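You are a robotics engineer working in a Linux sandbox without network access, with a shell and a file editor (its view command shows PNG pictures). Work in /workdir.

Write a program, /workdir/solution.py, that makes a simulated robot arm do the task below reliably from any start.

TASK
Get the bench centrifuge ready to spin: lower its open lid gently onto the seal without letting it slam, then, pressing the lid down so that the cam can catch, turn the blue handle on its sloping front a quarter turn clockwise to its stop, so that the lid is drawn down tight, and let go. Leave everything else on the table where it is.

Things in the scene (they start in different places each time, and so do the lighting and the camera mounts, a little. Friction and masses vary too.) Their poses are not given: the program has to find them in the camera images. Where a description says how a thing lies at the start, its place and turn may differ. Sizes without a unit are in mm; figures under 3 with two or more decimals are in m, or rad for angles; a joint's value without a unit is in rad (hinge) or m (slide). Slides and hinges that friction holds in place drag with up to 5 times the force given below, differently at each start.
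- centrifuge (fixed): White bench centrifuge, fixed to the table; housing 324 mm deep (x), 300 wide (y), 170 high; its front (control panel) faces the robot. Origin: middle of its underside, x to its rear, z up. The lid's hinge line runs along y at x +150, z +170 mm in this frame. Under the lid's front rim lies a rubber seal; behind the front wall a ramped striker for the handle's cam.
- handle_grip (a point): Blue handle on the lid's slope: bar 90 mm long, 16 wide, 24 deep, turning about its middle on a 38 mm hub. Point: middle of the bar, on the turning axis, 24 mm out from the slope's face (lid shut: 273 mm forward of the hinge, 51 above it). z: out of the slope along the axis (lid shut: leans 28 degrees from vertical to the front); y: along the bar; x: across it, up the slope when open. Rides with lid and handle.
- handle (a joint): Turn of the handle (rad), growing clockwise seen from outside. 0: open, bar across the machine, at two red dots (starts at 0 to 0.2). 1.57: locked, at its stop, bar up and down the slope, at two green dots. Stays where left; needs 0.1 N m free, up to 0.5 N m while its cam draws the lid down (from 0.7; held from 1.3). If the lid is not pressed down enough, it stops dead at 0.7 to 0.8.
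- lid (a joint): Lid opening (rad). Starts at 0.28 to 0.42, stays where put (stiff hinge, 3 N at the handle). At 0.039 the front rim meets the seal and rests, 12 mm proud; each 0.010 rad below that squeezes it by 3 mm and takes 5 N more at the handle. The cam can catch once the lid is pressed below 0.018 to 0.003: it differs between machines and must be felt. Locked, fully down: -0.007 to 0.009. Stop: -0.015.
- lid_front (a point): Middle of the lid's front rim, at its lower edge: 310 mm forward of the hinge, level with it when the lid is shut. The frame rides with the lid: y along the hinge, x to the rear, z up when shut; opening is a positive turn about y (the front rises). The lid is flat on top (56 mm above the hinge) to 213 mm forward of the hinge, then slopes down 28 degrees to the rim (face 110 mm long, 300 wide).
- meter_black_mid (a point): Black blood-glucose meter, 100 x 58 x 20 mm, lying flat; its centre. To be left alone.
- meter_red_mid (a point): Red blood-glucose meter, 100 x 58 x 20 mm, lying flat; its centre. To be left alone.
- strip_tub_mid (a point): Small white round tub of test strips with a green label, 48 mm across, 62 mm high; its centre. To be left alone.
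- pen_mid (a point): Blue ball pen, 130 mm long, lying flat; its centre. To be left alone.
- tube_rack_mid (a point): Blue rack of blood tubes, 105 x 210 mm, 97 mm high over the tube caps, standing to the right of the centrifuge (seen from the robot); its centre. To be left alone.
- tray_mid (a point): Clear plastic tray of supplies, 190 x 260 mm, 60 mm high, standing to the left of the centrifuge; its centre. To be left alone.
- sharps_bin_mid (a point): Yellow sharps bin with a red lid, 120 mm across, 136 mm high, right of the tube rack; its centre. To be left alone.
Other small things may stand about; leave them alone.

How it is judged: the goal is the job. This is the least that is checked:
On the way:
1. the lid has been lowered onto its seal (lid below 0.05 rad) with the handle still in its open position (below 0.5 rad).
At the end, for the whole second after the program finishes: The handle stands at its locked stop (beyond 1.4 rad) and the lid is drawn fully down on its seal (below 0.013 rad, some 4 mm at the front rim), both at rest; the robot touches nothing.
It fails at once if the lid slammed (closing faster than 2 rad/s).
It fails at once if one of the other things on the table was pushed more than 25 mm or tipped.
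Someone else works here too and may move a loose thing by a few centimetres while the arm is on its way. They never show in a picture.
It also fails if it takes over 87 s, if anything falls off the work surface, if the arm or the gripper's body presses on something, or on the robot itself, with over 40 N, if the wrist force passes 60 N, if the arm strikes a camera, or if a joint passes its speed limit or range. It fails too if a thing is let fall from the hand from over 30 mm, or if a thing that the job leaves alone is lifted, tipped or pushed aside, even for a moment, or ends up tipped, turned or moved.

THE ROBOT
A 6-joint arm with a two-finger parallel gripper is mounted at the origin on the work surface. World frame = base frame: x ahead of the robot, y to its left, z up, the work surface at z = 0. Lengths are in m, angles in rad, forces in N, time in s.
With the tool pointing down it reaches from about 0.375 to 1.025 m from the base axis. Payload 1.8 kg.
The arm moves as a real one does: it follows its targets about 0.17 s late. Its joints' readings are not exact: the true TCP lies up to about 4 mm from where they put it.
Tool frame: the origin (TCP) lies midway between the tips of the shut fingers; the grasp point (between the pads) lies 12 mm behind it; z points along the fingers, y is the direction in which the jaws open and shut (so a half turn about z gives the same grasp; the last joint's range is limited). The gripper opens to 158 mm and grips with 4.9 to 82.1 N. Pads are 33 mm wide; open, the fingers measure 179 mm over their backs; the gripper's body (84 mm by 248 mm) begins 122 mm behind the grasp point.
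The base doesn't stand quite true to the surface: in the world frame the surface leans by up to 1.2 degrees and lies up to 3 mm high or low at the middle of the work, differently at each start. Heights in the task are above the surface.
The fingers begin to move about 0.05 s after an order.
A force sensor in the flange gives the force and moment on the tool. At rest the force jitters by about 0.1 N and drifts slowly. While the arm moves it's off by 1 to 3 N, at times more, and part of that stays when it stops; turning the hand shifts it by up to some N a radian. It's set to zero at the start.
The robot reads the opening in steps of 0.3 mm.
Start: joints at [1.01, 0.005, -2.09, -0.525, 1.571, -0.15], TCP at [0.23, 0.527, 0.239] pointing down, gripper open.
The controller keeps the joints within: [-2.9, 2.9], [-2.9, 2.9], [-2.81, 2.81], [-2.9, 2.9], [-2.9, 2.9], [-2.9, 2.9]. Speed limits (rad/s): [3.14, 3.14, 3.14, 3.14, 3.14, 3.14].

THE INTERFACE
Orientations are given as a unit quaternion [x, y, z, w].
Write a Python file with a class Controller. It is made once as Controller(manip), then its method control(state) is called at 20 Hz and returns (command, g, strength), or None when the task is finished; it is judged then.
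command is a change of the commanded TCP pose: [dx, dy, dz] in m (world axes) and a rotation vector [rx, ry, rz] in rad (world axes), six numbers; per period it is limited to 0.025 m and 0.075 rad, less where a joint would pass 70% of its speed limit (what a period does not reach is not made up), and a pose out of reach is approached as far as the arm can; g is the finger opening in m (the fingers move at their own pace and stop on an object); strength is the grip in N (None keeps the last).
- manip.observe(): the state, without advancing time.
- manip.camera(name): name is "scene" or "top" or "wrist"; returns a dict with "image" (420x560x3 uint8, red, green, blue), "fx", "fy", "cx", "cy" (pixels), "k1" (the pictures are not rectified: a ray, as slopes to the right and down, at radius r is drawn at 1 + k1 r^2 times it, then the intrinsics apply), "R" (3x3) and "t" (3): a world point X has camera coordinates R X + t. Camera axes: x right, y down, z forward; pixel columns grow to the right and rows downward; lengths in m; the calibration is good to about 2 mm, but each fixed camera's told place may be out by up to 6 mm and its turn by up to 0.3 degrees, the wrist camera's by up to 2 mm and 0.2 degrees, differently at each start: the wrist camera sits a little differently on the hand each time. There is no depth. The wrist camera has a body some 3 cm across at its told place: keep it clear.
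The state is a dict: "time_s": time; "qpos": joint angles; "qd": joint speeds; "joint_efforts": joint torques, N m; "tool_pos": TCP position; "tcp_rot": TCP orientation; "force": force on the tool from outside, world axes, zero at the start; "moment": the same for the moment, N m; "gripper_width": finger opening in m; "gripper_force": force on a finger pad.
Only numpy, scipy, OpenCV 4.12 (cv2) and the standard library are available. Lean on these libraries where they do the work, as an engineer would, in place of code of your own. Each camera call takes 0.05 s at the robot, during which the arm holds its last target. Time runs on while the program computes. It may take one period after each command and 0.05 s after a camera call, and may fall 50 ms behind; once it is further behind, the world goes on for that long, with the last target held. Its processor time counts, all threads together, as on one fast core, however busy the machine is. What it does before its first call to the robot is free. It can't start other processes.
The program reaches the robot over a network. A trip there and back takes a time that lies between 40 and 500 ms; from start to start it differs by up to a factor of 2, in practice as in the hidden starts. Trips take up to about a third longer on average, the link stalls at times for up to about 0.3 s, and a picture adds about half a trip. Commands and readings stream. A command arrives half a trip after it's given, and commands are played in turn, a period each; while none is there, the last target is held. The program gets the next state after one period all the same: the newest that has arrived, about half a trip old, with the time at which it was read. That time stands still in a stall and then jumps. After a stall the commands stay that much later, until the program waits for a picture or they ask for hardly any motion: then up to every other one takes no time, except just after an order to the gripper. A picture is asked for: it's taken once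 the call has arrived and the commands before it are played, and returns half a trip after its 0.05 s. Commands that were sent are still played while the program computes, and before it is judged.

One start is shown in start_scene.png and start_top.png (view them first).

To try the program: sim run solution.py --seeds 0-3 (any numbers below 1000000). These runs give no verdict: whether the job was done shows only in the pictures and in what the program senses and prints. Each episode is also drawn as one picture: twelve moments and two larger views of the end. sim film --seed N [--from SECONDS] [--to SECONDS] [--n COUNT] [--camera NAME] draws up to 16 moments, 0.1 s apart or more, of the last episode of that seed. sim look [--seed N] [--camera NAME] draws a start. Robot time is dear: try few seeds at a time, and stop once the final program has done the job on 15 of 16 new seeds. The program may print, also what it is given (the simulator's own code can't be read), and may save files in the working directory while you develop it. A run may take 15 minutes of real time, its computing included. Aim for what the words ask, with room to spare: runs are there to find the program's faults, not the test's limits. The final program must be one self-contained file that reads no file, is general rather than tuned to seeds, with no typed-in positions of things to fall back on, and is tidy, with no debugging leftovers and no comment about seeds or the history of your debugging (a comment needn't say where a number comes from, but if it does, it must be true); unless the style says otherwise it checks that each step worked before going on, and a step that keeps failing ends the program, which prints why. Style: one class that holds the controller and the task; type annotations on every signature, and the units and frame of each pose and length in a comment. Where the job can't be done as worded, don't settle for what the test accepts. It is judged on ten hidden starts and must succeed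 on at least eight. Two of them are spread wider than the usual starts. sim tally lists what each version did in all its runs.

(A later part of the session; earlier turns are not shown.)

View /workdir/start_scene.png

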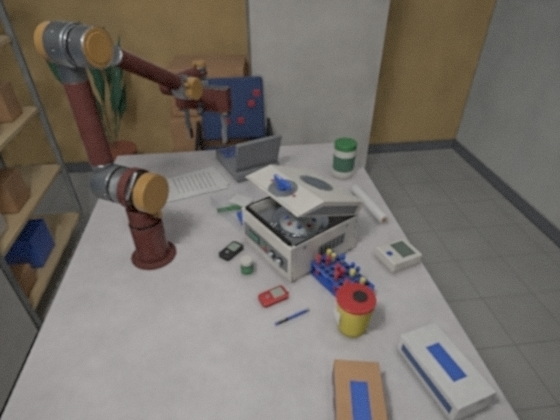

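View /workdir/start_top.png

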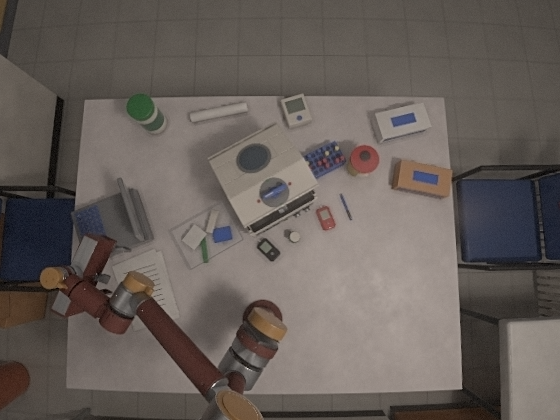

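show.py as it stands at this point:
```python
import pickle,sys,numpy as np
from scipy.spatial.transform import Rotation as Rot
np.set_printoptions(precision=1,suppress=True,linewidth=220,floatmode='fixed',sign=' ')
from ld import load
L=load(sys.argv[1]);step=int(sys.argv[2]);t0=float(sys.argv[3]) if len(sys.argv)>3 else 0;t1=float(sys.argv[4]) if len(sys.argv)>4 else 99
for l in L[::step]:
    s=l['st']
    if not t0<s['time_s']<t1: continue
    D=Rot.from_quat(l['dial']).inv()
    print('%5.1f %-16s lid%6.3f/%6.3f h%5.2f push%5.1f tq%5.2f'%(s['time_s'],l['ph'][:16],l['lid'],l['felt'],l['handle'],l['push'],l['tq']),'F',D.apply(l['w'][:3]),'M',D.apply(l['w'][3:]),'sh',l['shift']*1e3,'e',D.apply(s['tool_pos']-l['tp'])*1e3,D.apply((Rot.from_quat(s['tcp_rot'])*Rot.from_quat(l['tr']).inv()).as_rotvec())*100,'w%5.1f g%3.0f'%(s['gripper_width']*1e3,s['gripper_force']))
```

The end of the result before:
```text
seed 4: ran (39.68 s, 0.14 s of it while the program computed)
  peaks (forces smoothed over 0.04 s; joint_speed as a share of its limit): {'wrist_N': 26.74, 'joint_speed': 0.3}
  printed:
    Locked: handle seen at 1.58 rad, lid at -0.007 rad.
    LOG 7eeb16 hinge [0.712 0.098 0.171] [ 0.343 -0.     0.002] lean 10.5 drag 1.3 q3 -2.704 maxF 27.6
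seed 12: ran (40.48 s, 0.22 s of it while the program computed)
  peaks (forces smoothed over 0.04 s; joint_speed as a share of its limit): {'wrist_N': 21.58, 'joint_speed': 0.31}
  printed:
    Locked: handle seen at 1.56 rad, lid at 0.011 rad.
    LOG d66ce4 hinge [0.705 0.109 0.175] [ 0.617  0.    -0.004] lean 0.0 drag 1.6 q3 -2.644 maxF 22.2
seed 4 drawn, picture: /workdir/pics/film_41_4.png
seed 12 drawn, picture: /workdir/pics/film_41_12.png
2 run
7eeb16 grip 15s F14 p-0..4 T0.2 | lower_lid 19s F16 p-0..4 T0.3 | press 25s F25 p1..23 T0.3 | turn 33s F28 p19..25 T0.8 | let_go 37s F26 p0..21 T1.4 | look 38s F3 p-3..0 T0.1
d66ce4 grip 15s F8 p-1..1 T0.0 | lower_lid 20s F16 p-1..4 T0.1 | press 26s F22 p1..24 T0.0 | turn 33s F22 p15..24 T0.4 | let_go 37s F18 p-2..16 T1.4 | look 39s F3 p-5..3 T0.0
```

```bash
cd /workdir; python3 show.py d66ce4 6 19.5;  python3 show.py 7eeb16 4 33
```

View /workdir/pics/film_41_12.png

```text
 19.8 _lower_lid/_foll lid 0.075/ 0.104 h 0.19 push  1.4 tq-0.01 F [ 4.0 -4.6 -3.6] M [-1.3 -0.5  0.0] sh [-0.9 -1.4  0.7] e [ 5.2  1.1  6.2] [-0.4  2.0  0.3] w 15.7 g 70
 20.1 _lock/_press/_fo lid 0.061/ 0.082 h 0.19 push  2.1 tq 0.02 F [ 2.1 -1.8 -0.9] M [-0.7 -0.1  0.0] sh [-0.8 -1.5  0.6] e [ 3.7  1.1  4.5] [-0.2  1.8  0.2] w 15.7 g 70
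 20.4 _lock/_press/_fo lid 0.055/ 0.060 h 0.19 push  2.9 tq 0.02 F [-1.1  1.4  3.2] M [ 0.3  0.5  0.0] sh [-0.8 -1.5  0.6] e [ 0.9  0.9  0.8] [ 0.0  0.9 -0.1] w 15.7 g 70
 20.7 _lock/_press/_fo lid 0.050/ 0.053 h 0.19 push  2.2 tq 0.02 F [-2.8  4.0  4.3] M [ 0.8  0.8  0.0] sh [-0.9 -1.4  0.7] e [ 0.7  0.7  0.3] [ 0.1  0.8 -0.1] w 15.7 g 70
 21.0 _lock/_press/_fo lid 0.045/ 0.048 h 0.19 push  1.8 tq 0.02 F [-2.5  3.3  3.9] M [ 0.7  0.7  0.0] sh [-1.0 -1.2  0.8] e [ 1.0  0.6  0.4] [ 0.0  0.8 -0.1] w 15.7 g 70
 21.3 _lock/_press/_fo lid 0.039/ 0.044 h 0.19 push  1.5 tq 0.01 F [-2.3  2.9  3.3] M [ 0.7  0.7  0.0] sh [-1.2 -1.1  0.9] e [ 1.2  0.5  0.5] [ 0.0  0.7 -0.0] w 15.7 g 70
 21.6 _lock/_press/_fo lid 0.034/ 0.039 h 0.19 push  2.0 tq-0.01 F [-2.1  3.2  3.3] M [ 0.8  0.7 -0.0] sh [-1.3 -1.0  1.0] e [ 1.5  0.3  0.7] [-0.0  0.7 -0.0] w 15.7 g 70
 21.9 _lock/_press/_fo lid 0.028/ 0.035 h 0.19 push  3.8 tq-0.05 F [-2.0  4.3  5.3] M [ 1.1  0.8 -0.1] sh [-1.4 -0.9  1.1] e [ 1.8  0.2  0.9] [-0.1  0.6  0.0] w 15.7 g 70
 22.2 _lock/_press/_fo lid 0.023/ 0.032 h 0.19 push  6.1 tq-0.08 F [-1.4  5.3  6.6] M [ 1.3  0.8 -0.1] sh [-1.5 -0.7  1.2] e [ 2.3 -0.0  1.2] [-0.1  0.6  0.0] w 15.7 g 70
 22.5 _lock/_press/_fo lid 0.018/ 0.028 h 0.19 push  7.2 tq-0.11 F [-1.4  5.8  8.1] M [ 1.5  0.8 -0.1] sh [-1.7 -0.5  1.4] e [ 2.7 -0.3  1.4] [-0.2  0.5  0.1] w 15.7 g 70
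 22.8 _lock/_press/_fo lid 0.012/ 0.024 h 0.19 push  8.0 tq-0.11 F [-1.1  5.7  8.8] M [ 1.6  0.8 -0.1] sh [-1.9 -0.2  1.5] e [ 3.2 -0.5  1.7] [-0.2  0.4  0.1] w 15.7 g 70
 23.1 _lock/_press/_fo lid 0.007/ 0.021 h 0.19 push 10.1 tq-0.15 F [-0.3  6.0 10.2] M [ 1.7  0.8 -0.2] sh [-2.1 -0.0  1.7] e [ 3.8 -0.8  2.1] [-0.3  0.3  0.1] w 15.7 g 70
 23.4 _lock/_press/_fo lid 0.001/ 0.018 h 0.19 push 11.3 tq-0.14 F [  0.2   6.1  11.0] M [ 1.8  0.7 -0.1] sh [-2.3  0.2  1.9] e [ 4.3 -1.0  2.3] [-0.4  0.2  0.2] w 15.7 g 70
 23.7 _lock/_press/_fo lid-0.004/ 0.014 h 0.19 push 12.6 tq-0.17 F [  1.0   6.0  11.3] M [ 1.8  0.6 -0.2] sh [-2.5  0.5  2.0] e [ 4.8 -1.3  2.7] [-0.4  0.1  0.3] w 15.7 g 70
 24.0 _lock/_press/_fo lid-0.009/ 0.011 h 0.19 push 14.2 tq-0.17 F [  2.2   6.3  11.6] M [ 1.8  0.6 -0.2] sh [-2.7  0.7  2.2] e [ 5.4 -1.5  3.0] [-0.5 -0.0  0.3] w 15.7 g 70
 24.3 _lock/_press/_fo lid-0.015/ 0.008 h 0.19 push 15.6 tq-0.18 F [  2.7   6.7  12.6] M [ 1.9  0.5 -0.2] sh [-2.9  1.0  2.3] e [ 5.8 -1.8  3.3] [-0.5 -0.1  0.4] w 15.7 g 70
 24.6 _lock/_press/_fo lid-0.020/ 0.004 h 0.19 push 17.2 tq-0.16 F [  3.3   6.3  13.8] M [ 1.9  0.5 -0.2] sh [-3.1  1.2  2.5] e [ 6.4 -2.0  3.6] [-0.6 -0.2  0.4] w 15.7 g 70
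 24.9 _lock/_press/_fo lid-0.026/ 0.001 h 0.19 push 20.1 tq-0.20 F [  4.4   7.0  15.5] M [ 2.1  0.5 -0.2] sh [-3.3  1.5  2.6] e [ 7.0 -2.3  3.9] [-0.7 -0.3  0.5] w 15.7 g 70
 25.2 _lock/_press/_fo lid-0.031/-0.002 h 0.19 push 20.5 tq-0.18 F [  4.2   7.5  16.8] M [ 2.3  0.4 -0.2] sh [-3.5  1.8  2.8] e [ 7.6 -2.6  4.2] [-0.8 -0.4  0.6] w 15.7 g 70
 25.5 _lock/_press/_fo lid-0.036/-0.005 h 0.19 push 21.1 tq-0.19 F [  4.1   8.0  18.2] M [ 2.4  0.3 -0.2] sh [-3.7  2.1  3.0] e [ 8.2 -3.0  4.6] [-0.8 -0.5  0.6] w 15.7 g 70
 25.8 _lock/_press/_fo lid-0.037/-0.008 h 0.19 push 23.5 tq-0.21 F [  5.2   8.5  19.3] M [ 2.4  0.2 -0.2] sh [-3.8  2.3  3.1] e [ 8.0 -3.1  4.1] [-0.9 -1.1  0.7] w 15.7 g 70
 26.1 _lock/_turn/_fol lid-0.037/-0.009 h 0.23 push 24.2 tq-0.22 F [  6.1   8.4  19.2] M [ 2.3  0.1 -0.2] sh [-3.9  2.4  3.2] e [ 7.9 -3.2  3.8] [-1.0 -1.4  5.3] w 15.7 g 70
 26.4 _lock/_turn/_fol lid-0.037/-0.009 h 0.32 push 24.3 tq-0.08 F [  6.4   7.7  19.0] M [ 2.2  0.0 -0.0] sh [-4.0  2.5  3.2] e [ 8.0 -3.3  3.8] [-1.0 -1.3 11.8] w 15.7 g 70
 26.7 _lock/_turn/_fol lid-0.037/-0.009 h 0.41 push 24.0 tq-0.03 F [  6.7   6.5  18.6] M [ 2.0 -0.1  0.0] sh [-4.1  2.6  3.3] e [ 8.1 -3.4  3.7] [-1.0 -1.4 12.3] w 15.7 g 70
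 27.0 _lock/_turn/_fol lid-0.037/-0.009 h 0.50 push 23.0 tq-0.04 F [  6.9   6.2  17.5] M [ 1.9 -0.2 -0.0] sh [-4.1  2.7  3.3] e [ 8.2 -3.5  3.7] [-1.0 -1.4 12.3] w 15.7 g 70
 27.3 _lock/_turn/_fol lid-0.037/-0.008 h 0.59 push 22.7 tq-0.04 F [  7.3   5.6  16.8] M [ 1.7 -0.3 -0.0] sh [-4.2  2.7  3.4] e [ 8.3 -3.6  3.6] [-1.0 -1.4 12.1] w 15.7 g 70
 27.6 _lock/_turn/_fol lid-0.037/-0.008 h 0.67 push 21.8 tq-0.05 F [  7.2   5.1  16.2] M [ 1.5 -0.4 -0.0] sh [-4.2  2.8  3.4] e [ 8.3 -3.7  3.6] [-1.0 -1.4 11.5] w 15.7 g 70
 27.9 _lock/_turn/_fol lid-0.037/-0.008 h 0.71 push 20.9 tq-0.05 F [  7.2   4.8  15.6] M [ 1.3 -0.5 -0.0] sh [-4.3  2.9  3.4] e [ 8.4 -3.8  3.6] [-1.0 -1.4  6.6] w 15.7 g 70
 28.2 _lock/_turn/_fol lid-0.037/-0.008 h 0.74 push 20.9 tq-0.04 F [  7.6   3.9  15.1] M [ 1.2 -0.6 -0.0] sh [-4.3  2.9  3.5] e [ 8.4 -3.8  3.5] [-1.0 -1.4  5.7] w 15.7 g 70
 28.5 _lock/_turn/_fol lid-0.037/-0.008 h 0.78 push 21.2 tq-0.04 F [  8.1   3.6  14.9] M [ 1.1 -0.6 -0.0] sh [-4.3  3.0  3.5] e [ 8.5 -3.9  3.5] [-1.0 -1.4  5.8] w 15.7 g 70
 28.8 _lock/_turn/_fol lid-0.037/-0.008 h 0.82 push 21.2 tq-0.05 F [  8.5   3.3  14.2] M [ 1.0 -0.7 -0.0] sh [-4.4  3.0  3.5] e [ 8.5 -3.9  3.5] [-1.0 -1.4  5.8] w 15.7 g 70
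 29.1 _lock/_turn/_fol lid-0.037/-0.008 h 0.85 push 21.1 tq-0.06 F [  8.6   3.1  14.0] M [ 0.9 -0.7 -0.0] sh [-4.4  3.0  3.5] e [ 8.5 -4.0  3.5] [-1.0 -1.4  5.7] w 15.7 g 70
 29.4 _lock/_turn/_fol lid-0.037/-0.008 h 0.89 push 20.3 tq-0.05 F [  8.3   3.2  13.9] M [ 0.8 -0.8 -0.0] sh [-4.4  3.1  3.5] e [ 8.5 -4.0  3.5] [-1.0 -1.4  5.8] w 15.7 g 70
 29.7 _lock/_turn/_fol lid-0.037/-0.008 h 0.92 push 19.6 tq-0.06 F [  8.3   3.0  13.3] M [ 0.8 -0.8 -0.0] sh [-4.4  3.1  3.6] e [ 8.6 -4.0  3.5] [-1.0 -1.4  5.8] w 15.7 g 70
 30.0 _lock/_turn/_fol lid-0.037/-0.008 h 0.97 push 19.3 tq-0.05 F [  8.8   2.4  12.5] M [ 0.7 -0.9 -0.0] sh [-4.4  3.1  3.6] e [ 8.6 -4.1  3.5] [-1.0 -1.5  6.6] w 15.7 g 70
 30.3 _lock/_turn/_fol lid-0.037/-0.008 h 1.06 push 18.5 tq-0.04 F [  8.8   2.7  11.6] M [ 0.7 -1.0 -0.0] sh [-4.4  3.2  3.6] e [ 8.6 -4.1  3.5] [-1.0 -1.5 11.8] w 15.7 g 70
 30.6 _lock/_turn/_fol lid-0.037/-0.008 h 1.15 push 18.0 tq-0.03 F [  8.7   2.2  11.5] M [ 0.5 -1.1 -0.0] sh [-4.4  3.2  3.6] e [ 8.6 -4.2  3.5] [-1.0 -1.5 12.8] w 15.7 g 70
 30.9 _lock/_turn/_fol lid-0.037/-0.008 h 1.24 push 17.8 tq-0.03 F [  9.3   2.1  10.4] M [ 0.4 -1.1 -0.0] sh [-4.4  3.2  3.6] e [ 8.6 -4.2  3.5] [-1.0 -1.5 13.1] w 15.7 g 70
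 31.2 _lock/_turn/_fol lid-0.037/-0.008 h 1.33 push 18.1 tq-0.02 F [  9.9   1.0  10.1] M [ 0.2 -1.2  0.0] sh [-4.4  3.2  3.6] e [ 8.6 -4.2  3.5] [-1.1 -1.5 13.1] w 15.7 g 70
 31.4 _lock/_turn/_fol lid-0.037/-0.008 h 1.42 push 17.9 tq-0.03 F [ 10.1   0.5   9.8] M [ 0.1 -1.3 -0.0] sh [-4.4  3.2  3.6] e [ 8.6 -4.2  3.5] [-1.1 -1.5 15.1] w 15.7 g 70
 31.8 _lock/_turn/_fol lid-0.037/-0.008 h 1.51 push 16.6 tq-0.01 F [ 9.8 -0.3  8.9] M [-0.1 -1.4  0.0] sh [-4.4  3.2  3.6] e [ 8.6 -4.3  3.5] [-1.1 -1.5 14.3] w 15.7 g 70
 32.1 _lock/_turn/_fol lid-0.037/-0.008 h 1.55 push 16.8 tq-0.01 F [10.2 -0.8  8.7] M [-0.3 -1.4  0.0] sh [-4.4  3.2  3.5] e [ 8.6 -4.3  3.6] [-1.0 -1.5 10.1] w 15.7 g 70
 32.4 _lock/_turn/_fol lid-0.037/-0.008 h 1.57 push 15.5 tq 0.02 F [ 9.8 -0.9  7.9] M [-0.4 -1.5  0.0] sh [-4.4  3.2  3.5] e [ 8.6 -4.3  3.6] [-1.0 -1.5  4.4] w 15.7 g 70
 32.6 _lock/_turn/_fol lid-0.037/-0.008 h 1.59 push 15.0 tq 0.03 F [10.0 -0.8  7.0] M [-0.4 -1.5  0.0] sh [-4.4  3.2  3.5] e [ 8.6 -4.3  3.6] [-1.0 -1.5  4.6] w 15.7 g 70
 33.0 _lock/_turn/_fol lid-0.037/-0.008 h 1.61 push 14.9 tq 0.04 F [ 9.7 -0.8  7.6] M [-0.4 -1.5  0.1] sh [-4.3  3.2  3.5] e [ 8.5 -4.3  3.6] [-1.0 -1.5  4.2] w 15.7 g 70
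 33.3 _let_go/_relax   lid-0.037/-0.011 h 1.62 push 14.9 tq 0.51 F [ 9.3 -0.8  7.9] M [-0.3 -1.4  0.5] sh [-4.3  3.2  3.5] e [ 7.7 -3.9  3.3] [-0.9 -1.4  4.1] w 15.7 g 70
 33.6 _let_go/_relax   lid-0.037/-0.023 h 1.62 push 15.0 tq 1.15 F [ 8.6  0.2  9.1] M [-0.1 -1.3  1.2] sh [-4.3  3.2  3.5] e [ 4.2 -2.1  1.8] [-0.5 -0.8  1.3] w 15.7 g 70
 33.9 _let_go/_relax   lid-0.037/-0.029 h 1.62 push 14.7 tq 1.43 F [ 7.3  0.8  9.9] M [ 0.0 -1.0  1.5] sh [-4.3  3.2  3.5] e [ 2.3 -1.1  1.0] [-0.3 -0.4  0.5] w 15.7 g 70
 34.2 _let_go/_relax   lid-0.037/-0.033 h 1.62 push 15.8 tq 1.12 F [  4.7   3.9  12.3] M [ 1.0 -0.2  1.2] sh [-4.3  3.2  3.5] e [ 1.3 -0.6  0.6] [-0.2 -0.3  0.5] w 15.7 g 70
 34.5 _let_go/_relax   lid-0.037/-0.035 h 1.62 push 15.5 tq 1.02 F [  2.5   6.1  13.5] M [ 1.6  0.3  1.1] sh [-4.3  3.2  3.5] e [ 0.7 -0.3  0.3] [-0.2 -0.2  0.4] w 15.7 g 70
 34.8 _let_go/_relax   lid-0.037/-0.036 h 1.62 push 15.3 tq 0.92 F [  0.9   7.8  14.6] M [ 2.2  0.7  1.0] sh [-4.3  3.2  3.5] e [ 0.5 -0.2  0.2] [-0.1 -0.1  0.3] w 15.7 g 70
 35.1 _let_go/_relax   lid-0.037/-0.036 h 1.62 push 15.4 tq 0.83 F [-0.1  9.2 15.3] M [ 2.7  1.0  0.9] sh [-4.3  3.2  3.5] e [ 0.3 -0.1  0.1] [-0.1 -0.1  0.3] w 15.7 g 70
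 35.4 _let_go/_hold    lid-0.037/-0.034 h 1.62 push  9.8 tq 0.24 F [-2.4  8.7 15.2] M [ 2.5  0.4  0.3] sh [-4.3  3.2  3.5] e [ 1.0 -0.1  0.3] [-0.1 -0.3  0.0] w 16.3 g 10
 35.7 _let_go/_move    lid-0.037/-0.041 h 1.62 push  3.3 tq 0.01 F [ 0.1  2.9  3.7] M [ 0.8  0.1  0.0] sh [-4.3  3.2  3.5] e [-0.1  0.1 -1.2] [ 0.0 -0.1 -0.2] w 18.9 g  0
 36.0 _let_go/_move    lid-0.037/-0.052 h 1.62 push  0.5 tq-0.04 F [ 0.4  0.2 -0.0] M [ 0.1 -0.0 -0.0] sh [-4.3  3.2  3.5] e [-0.3 -0.1 -5.2] [ 0.0 -0.1 -0.2] w 19.2 g  0
 36.3 _let_go/_move    lid-0.037/-0.061 h 1.62 push  0.2 tq-0.02 F [ 0.7 -0.4 -0.8] M [-0.1 -0.1 -0.0] sh [-4.3  3.2  3.5] e [-0.9  1.6 -7.7] [ 0.3  0.1 -0.0] w 19.2 g  1
 36.6 _let_go/_move    lid-0.037/-0.063 h 1.62 push -1.0 tq-0.01 F [ 0.6 -1.4 -2.6] M [-0.5  0.0 -0.0] sh [-4.3  3.2  3.5] e [ 0.5  1.4 -9.6] [ 0.1  0.1  0.2] w 19.2 g  0
 36.9 _let_go/_move    lid-0.037/-0.113 h 1.62 push  0.3 tq-0.03 F [ 0.4  0.1 -0.5] M [ 0.1 -0.0 -0.0] sh [-4.3  3.2  3.5] e [  0.1   0.6 -27.4] [ 0.1  0.1  0.0] w 35.5 g  0
 37.2 _let_go/_move    lid-0.037/-0.136 h 1.62 push  0.7 tq-0.04 F [ 0.7  0.5 -0.5] M [ 0.1 -0.0 -0.0] sh [-4.3  3.2  3.5] e [  0.0   0.4 -35.4] [ 0.1  0.1 -0.0] w 40.0 g  0
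 37.5 _look/_travel    lid 0.000/-0.088 h 1.62 push  0.5 tq-0.03 F [ 0.5 -0.1 -0.3] M [ 0.1 -0.0 -0.0] sh [-4.3  3.2  3.5] e [  0.8   3.6 -32.3] [-0.4 -5.3  1.0] w 40.0 g  0
 37.8 _look/_travel    lid 0.000/-0.143 h 1.62 push  0.5 tq-0.04 F [ 0.2  0.5  0.2] M [ 0.1 -0.0 -0.0] sh [-4.3  3.2  3.5] e [ -0.4  13.0 -50.8] [ -1.2 -20.5   3.7] w 40.0 g  0
 38.1 _look/_travel    lid 0.000/-0.068 h 1.62 push -4.2 tq 0.02 F [-1.8  0.7 -1.9] M [ 0.1  0.1  0.0] sh [-4.3  3.2  3.5] e [ -2.8   3.9 -22.2] [-0.4 -9.0  1.0] w106.9 g  0
 38.3 _look/_travel    lid 0.000/-0.003 h 1.62 push  1.1 tq-0.01 F [ 0.5 -0.4  0.6] M [-0.0 -0.0  0.0] sh [-4.3  3.2  3.5] e [-0.6 -1.2 -0.6] [-0.3 -0.9 -0.2] w149.5 g  0
 38.7 _look/_travel    lid 0.000/-0.000 h 1.62 push -0.2 tq-0.01 F [-0.1 -0.3 -0.0] M [ 0.0 -0.0  0.0] sh [-4.3  3.2  3.5] e [ 0.1  0.3 -0.1] [-0.1 -0.1 -0.0] w150.1 g  0
 33.0 _let_go/_relax   lid-0.033/-0.022 h 1.63 push 18.3 tq 1.43 F [ 11.7   4.2  11.3] M [ 0.0 -1.7  0.8] sh [-5.6  4.9  4.5] e [ 3.4 -2.0  1.0] [-0.4 -0.6  0.6] w 17.5 g 73
 33.2 _let_go/_relax   lid-0.033/-0.026 h 1.63 push 18.4 tq 1.44 F [ 11.6   4.3  11.5] M [ 0.1 -1.6  0.8] sh [-5.6  4.9  4.5] e [ 2.2 -1.3  0.7] [-0.3 -0.4  0.4] w 17.5 g 73
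 33.4 _let_go/_relax   lid-0.033/-0.028 h 1.63 push 19.0 tq 1.34 F [  9.2   6.4  13.6] M [ 0.8 -0.9  0.7] sh [-5.6  4.9  4.5] e [ 1.5 -0.9  0.4] [-0.2 -0.3  0.4] w 17.5 g 73
 33.6 _let_go/_relax   lid-0.033/-0.030 h 1.63 push 19.8 tq 1.28 F [  7.4   8.3  15.5] M [ 1.4 -0.3  0.7] sh [-5.6  4.9  4.5] e [ 1.0 -0.6  0.2] [-0.2 -0.3  0.3] w 17.5 g 73
 33.8 _let_go/_relax   lid-0.033/-0.031 h 1.63 push 20.4 tq 1.23 F [  6.0   9.3  17.0] M [ 1.8  0.2  0.6] sh [-5.6  4.9  4.5] e [ 0.7 -0.4  0.2] [-0.1 -0.2  0.3] w 17.5 g 72
 33.8 _let_go/_relax   lid-0.033/-0.031 h 1.63 push 20.6 tq 1.20 F [  5.5  10.0  17.4] M [ 2.0  0.4  0.6] sh [-5.6  4.9  4.5] e [ 0.4 -0.3  0.1] [-0.1 -0.1  0.2] w 17.5 g 72
 34.2 _let_go/_relax   lid-0.033/-0.032 h 1.63 push 21.2 tq 1.14 F [  4.0  11.3  19.1] M [ 2.5  0.9  0.6] sh [-5.6  4.9  4.5] e [ 0.3 -0.2  0.1] [-0.1 -0.1  0.2] w 17.5 g 72
 34.4 _let_go/_relax   lid-0.033/-0.032 h 1.63 push 21.0 tq 1.15 F [  3.8  11.8  18.8] M [ 2.5  1.0  0.6] sh [-5.6  4.9  4.5] e [ 0.3 -0.1  0.0] [-0.1 -0.1  0.2] w 17.5 g 72
 34.6 _let_go/_hold    lid-0.033/-0.031 h 1.63 push 13.4 tq 0.35 F [  2.3   6.8  15.8] M [ 2.5 -0.0  0.0] sh [-5.6  4.9  4.5] e [ 0.7  0.4 -0.0] [ 0.1 -0.3 -0.2] w 18.9 g 13
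 34.8 _let_go/_hold    lid-0.033/-0.031 h 1.63 push 13.3 tq 0.32 F [  1.5   8.2  16.1] M [ 2.7  0.2 -0.0] sh [-5.6  4.9  4.5] e [ 0.7  0.4 -0.1] [ 0.1 -0.3 -0.1] w 18.9 g 13
 35.0 _let_go/_move    lid-0.033/-0.035 h 1.63 push 14.0 tq 0.16 F [  0.3   9.8  17.9] M [ 3.3  0.6 -0.2] sh [-5.6  4.9  4.5] e [ 0.9  1.2 -1.5] [ 0.3 -0.4 -0.3] w 21.6 g  9
 35.2 _let_go/_move    lid-0.033/-0.042 h 1.63 push 16.3 tq 0.09 F [-1.6 12.3 22.3] M [ 4.2  1.3 -0.3] sh [-5.6  4.9  4.5] e [ 0.9  1.3 -4.2] [ 0.3 -0.4 -0.3] w 21.6 g  9
 35.4 _let_go/_move    lid-0.033/-0.050 h 1.63 push 16.2 tq 0.09 F [-1.8 12.3 22.4] M [ 4.2  1.3 -0.3] sh [-5.6  4.9  4.5] e [ 0.9  1.3 -7.0] [ 0.3 -0.4 -0.3] w 21.6 g  9
 35.6 _let_go/_move    lid-0.033/-0.057 h 1.63 push 12.0 tq 0.12 F [  0.7   9.0  14.5] M [ 2.9  0.5 -0.2] sh [-5.6  4.9  4.5] e [-1.2 -0.5 -7.6] [-0.1  0.2 -0.2] w 21.9 g  2
 35.8 _let_go/_move    lid-0.033/-0.075 h 1.63 push  1.4 tq 0.11 F [ 1.2 -0.2  0.2] M [-0.2 -0.1  0.1] sh [-5.6  4.9  4.5] e [ -5.2   0.2 -11.0] [-0.0  1.1 -0.3] w 21.9 g  0
 36.0 _let_go/_move    lid-0.033/-0.087 h 1.63 push  0.5 tq 0.06 F [ 0.2 -0.8 -0.1] M [-0.2  0.1  0.1] sh [-5.6  4.9  4.5] e [ -1.6  -0.4 -18.0] [-0.2  0.5 -0.0] w 24.0 g  0
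 36.2 _let_go/_move    lid-0.033/-0.116 h 1.63 push  0.0 tq 0.11 F [ 0.1 -0.2 -0.8] M [-0.2  0.1  0.1] sh [-5.6  4.9  4.5] e [ -1.0   0.2 -29.1] [ 0.0  0.3 -0.0] w 39.7 g  0
 36.4 _let_go/_move    lid-0.033/-0.123 h 1.63 push  0.1 tq 0.09 F [ 0.0 -0.5 -0.3] M [-0.2  0.1  0.1] sh [-5.6  4.9  4.5] e [ -0.2   0.2 -32.1] [-0.0  0.2  0.0] w 40.0 g  0
 36.6 _let_go/_move    lid-0.033/-0.105 h 1.63 push  0.4 tq 0.09 F [ 0.0 -0.3  0.1] M [-0.2  0.1  0.1] sh [-5.6  4.9  4.5] e [  0.1   0.1 -26.1] [-0.1  0.1  0.1] w 40.0 g  0
 36.8 _look/_travel    lid 0.000/-0.097 h 1.63 push  0.0 tq 0.08 F [-0.1 -0.8 -0.3] M [-0.2  0.1  0.1] sh [-5.6  4.9  4.5] e [ -0.2   7.3 -34.7] [ 8.7 -1.4  0.1] w 40.0 g  0
 37.0 _look/_travel    lid 0.000/-0.136 h 1.63 push -0.1 tq 0.08 F [-0.0 -0.5 -0.6] M [-0.2  0.1  0.1] sh [-5.6  4.9  4.5] e [ -1.4  14.6 -47.7] [17.6 -2.8  0.1] w 40.0 g  0
 37.2 _look/_travel    lid 0.000/-0.112 h 1.63 push -2.6 tq 0.05 F [-0.8 -1.0 -2.3] M [-0.2  0.1  0.1] sh [-5.6  4.9  4.5] e [ -4.5   9.6 -36.5] [13.6 -1.5 -0.6] w 79.9 g  0
 37.3 _look/_travel    lid 0.000/-0.096 h 1.63 push -2.6 tq 0.05 F [-1.5  0.5 -0.7] M [-0.2  0.1  0.1] sh [-5.6  4.9  4.5] e [ -3.8   8.0 -31.3] [11.6 -1.3 -0.6] w 89.7 g  0
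 37.6 _look/_travel    lid 0.000/-0.005 h 1.63 push  0.1 tq 0.01 F [ 0.0  0.1  0.2] M [-0.0 -0.0  0.0] sh [-5.6  4.9  4.5] e [-0.6 -0.7 -1.2] [ 0.2 -0.0 -0.3] w149.8 g  0
 37.8 _look/_travel    lid 0.000/-0.005 h 1.63 push -0.2 tq 0.02 F [ 0.0  0.0 -0.3] M [-0.0 -0.0  0.0] sh [-5.6  4.9  4.5] e [-0.6  0.1 -1.3] [ 0.1  0.2 -0.2] w150.1 g  0
```

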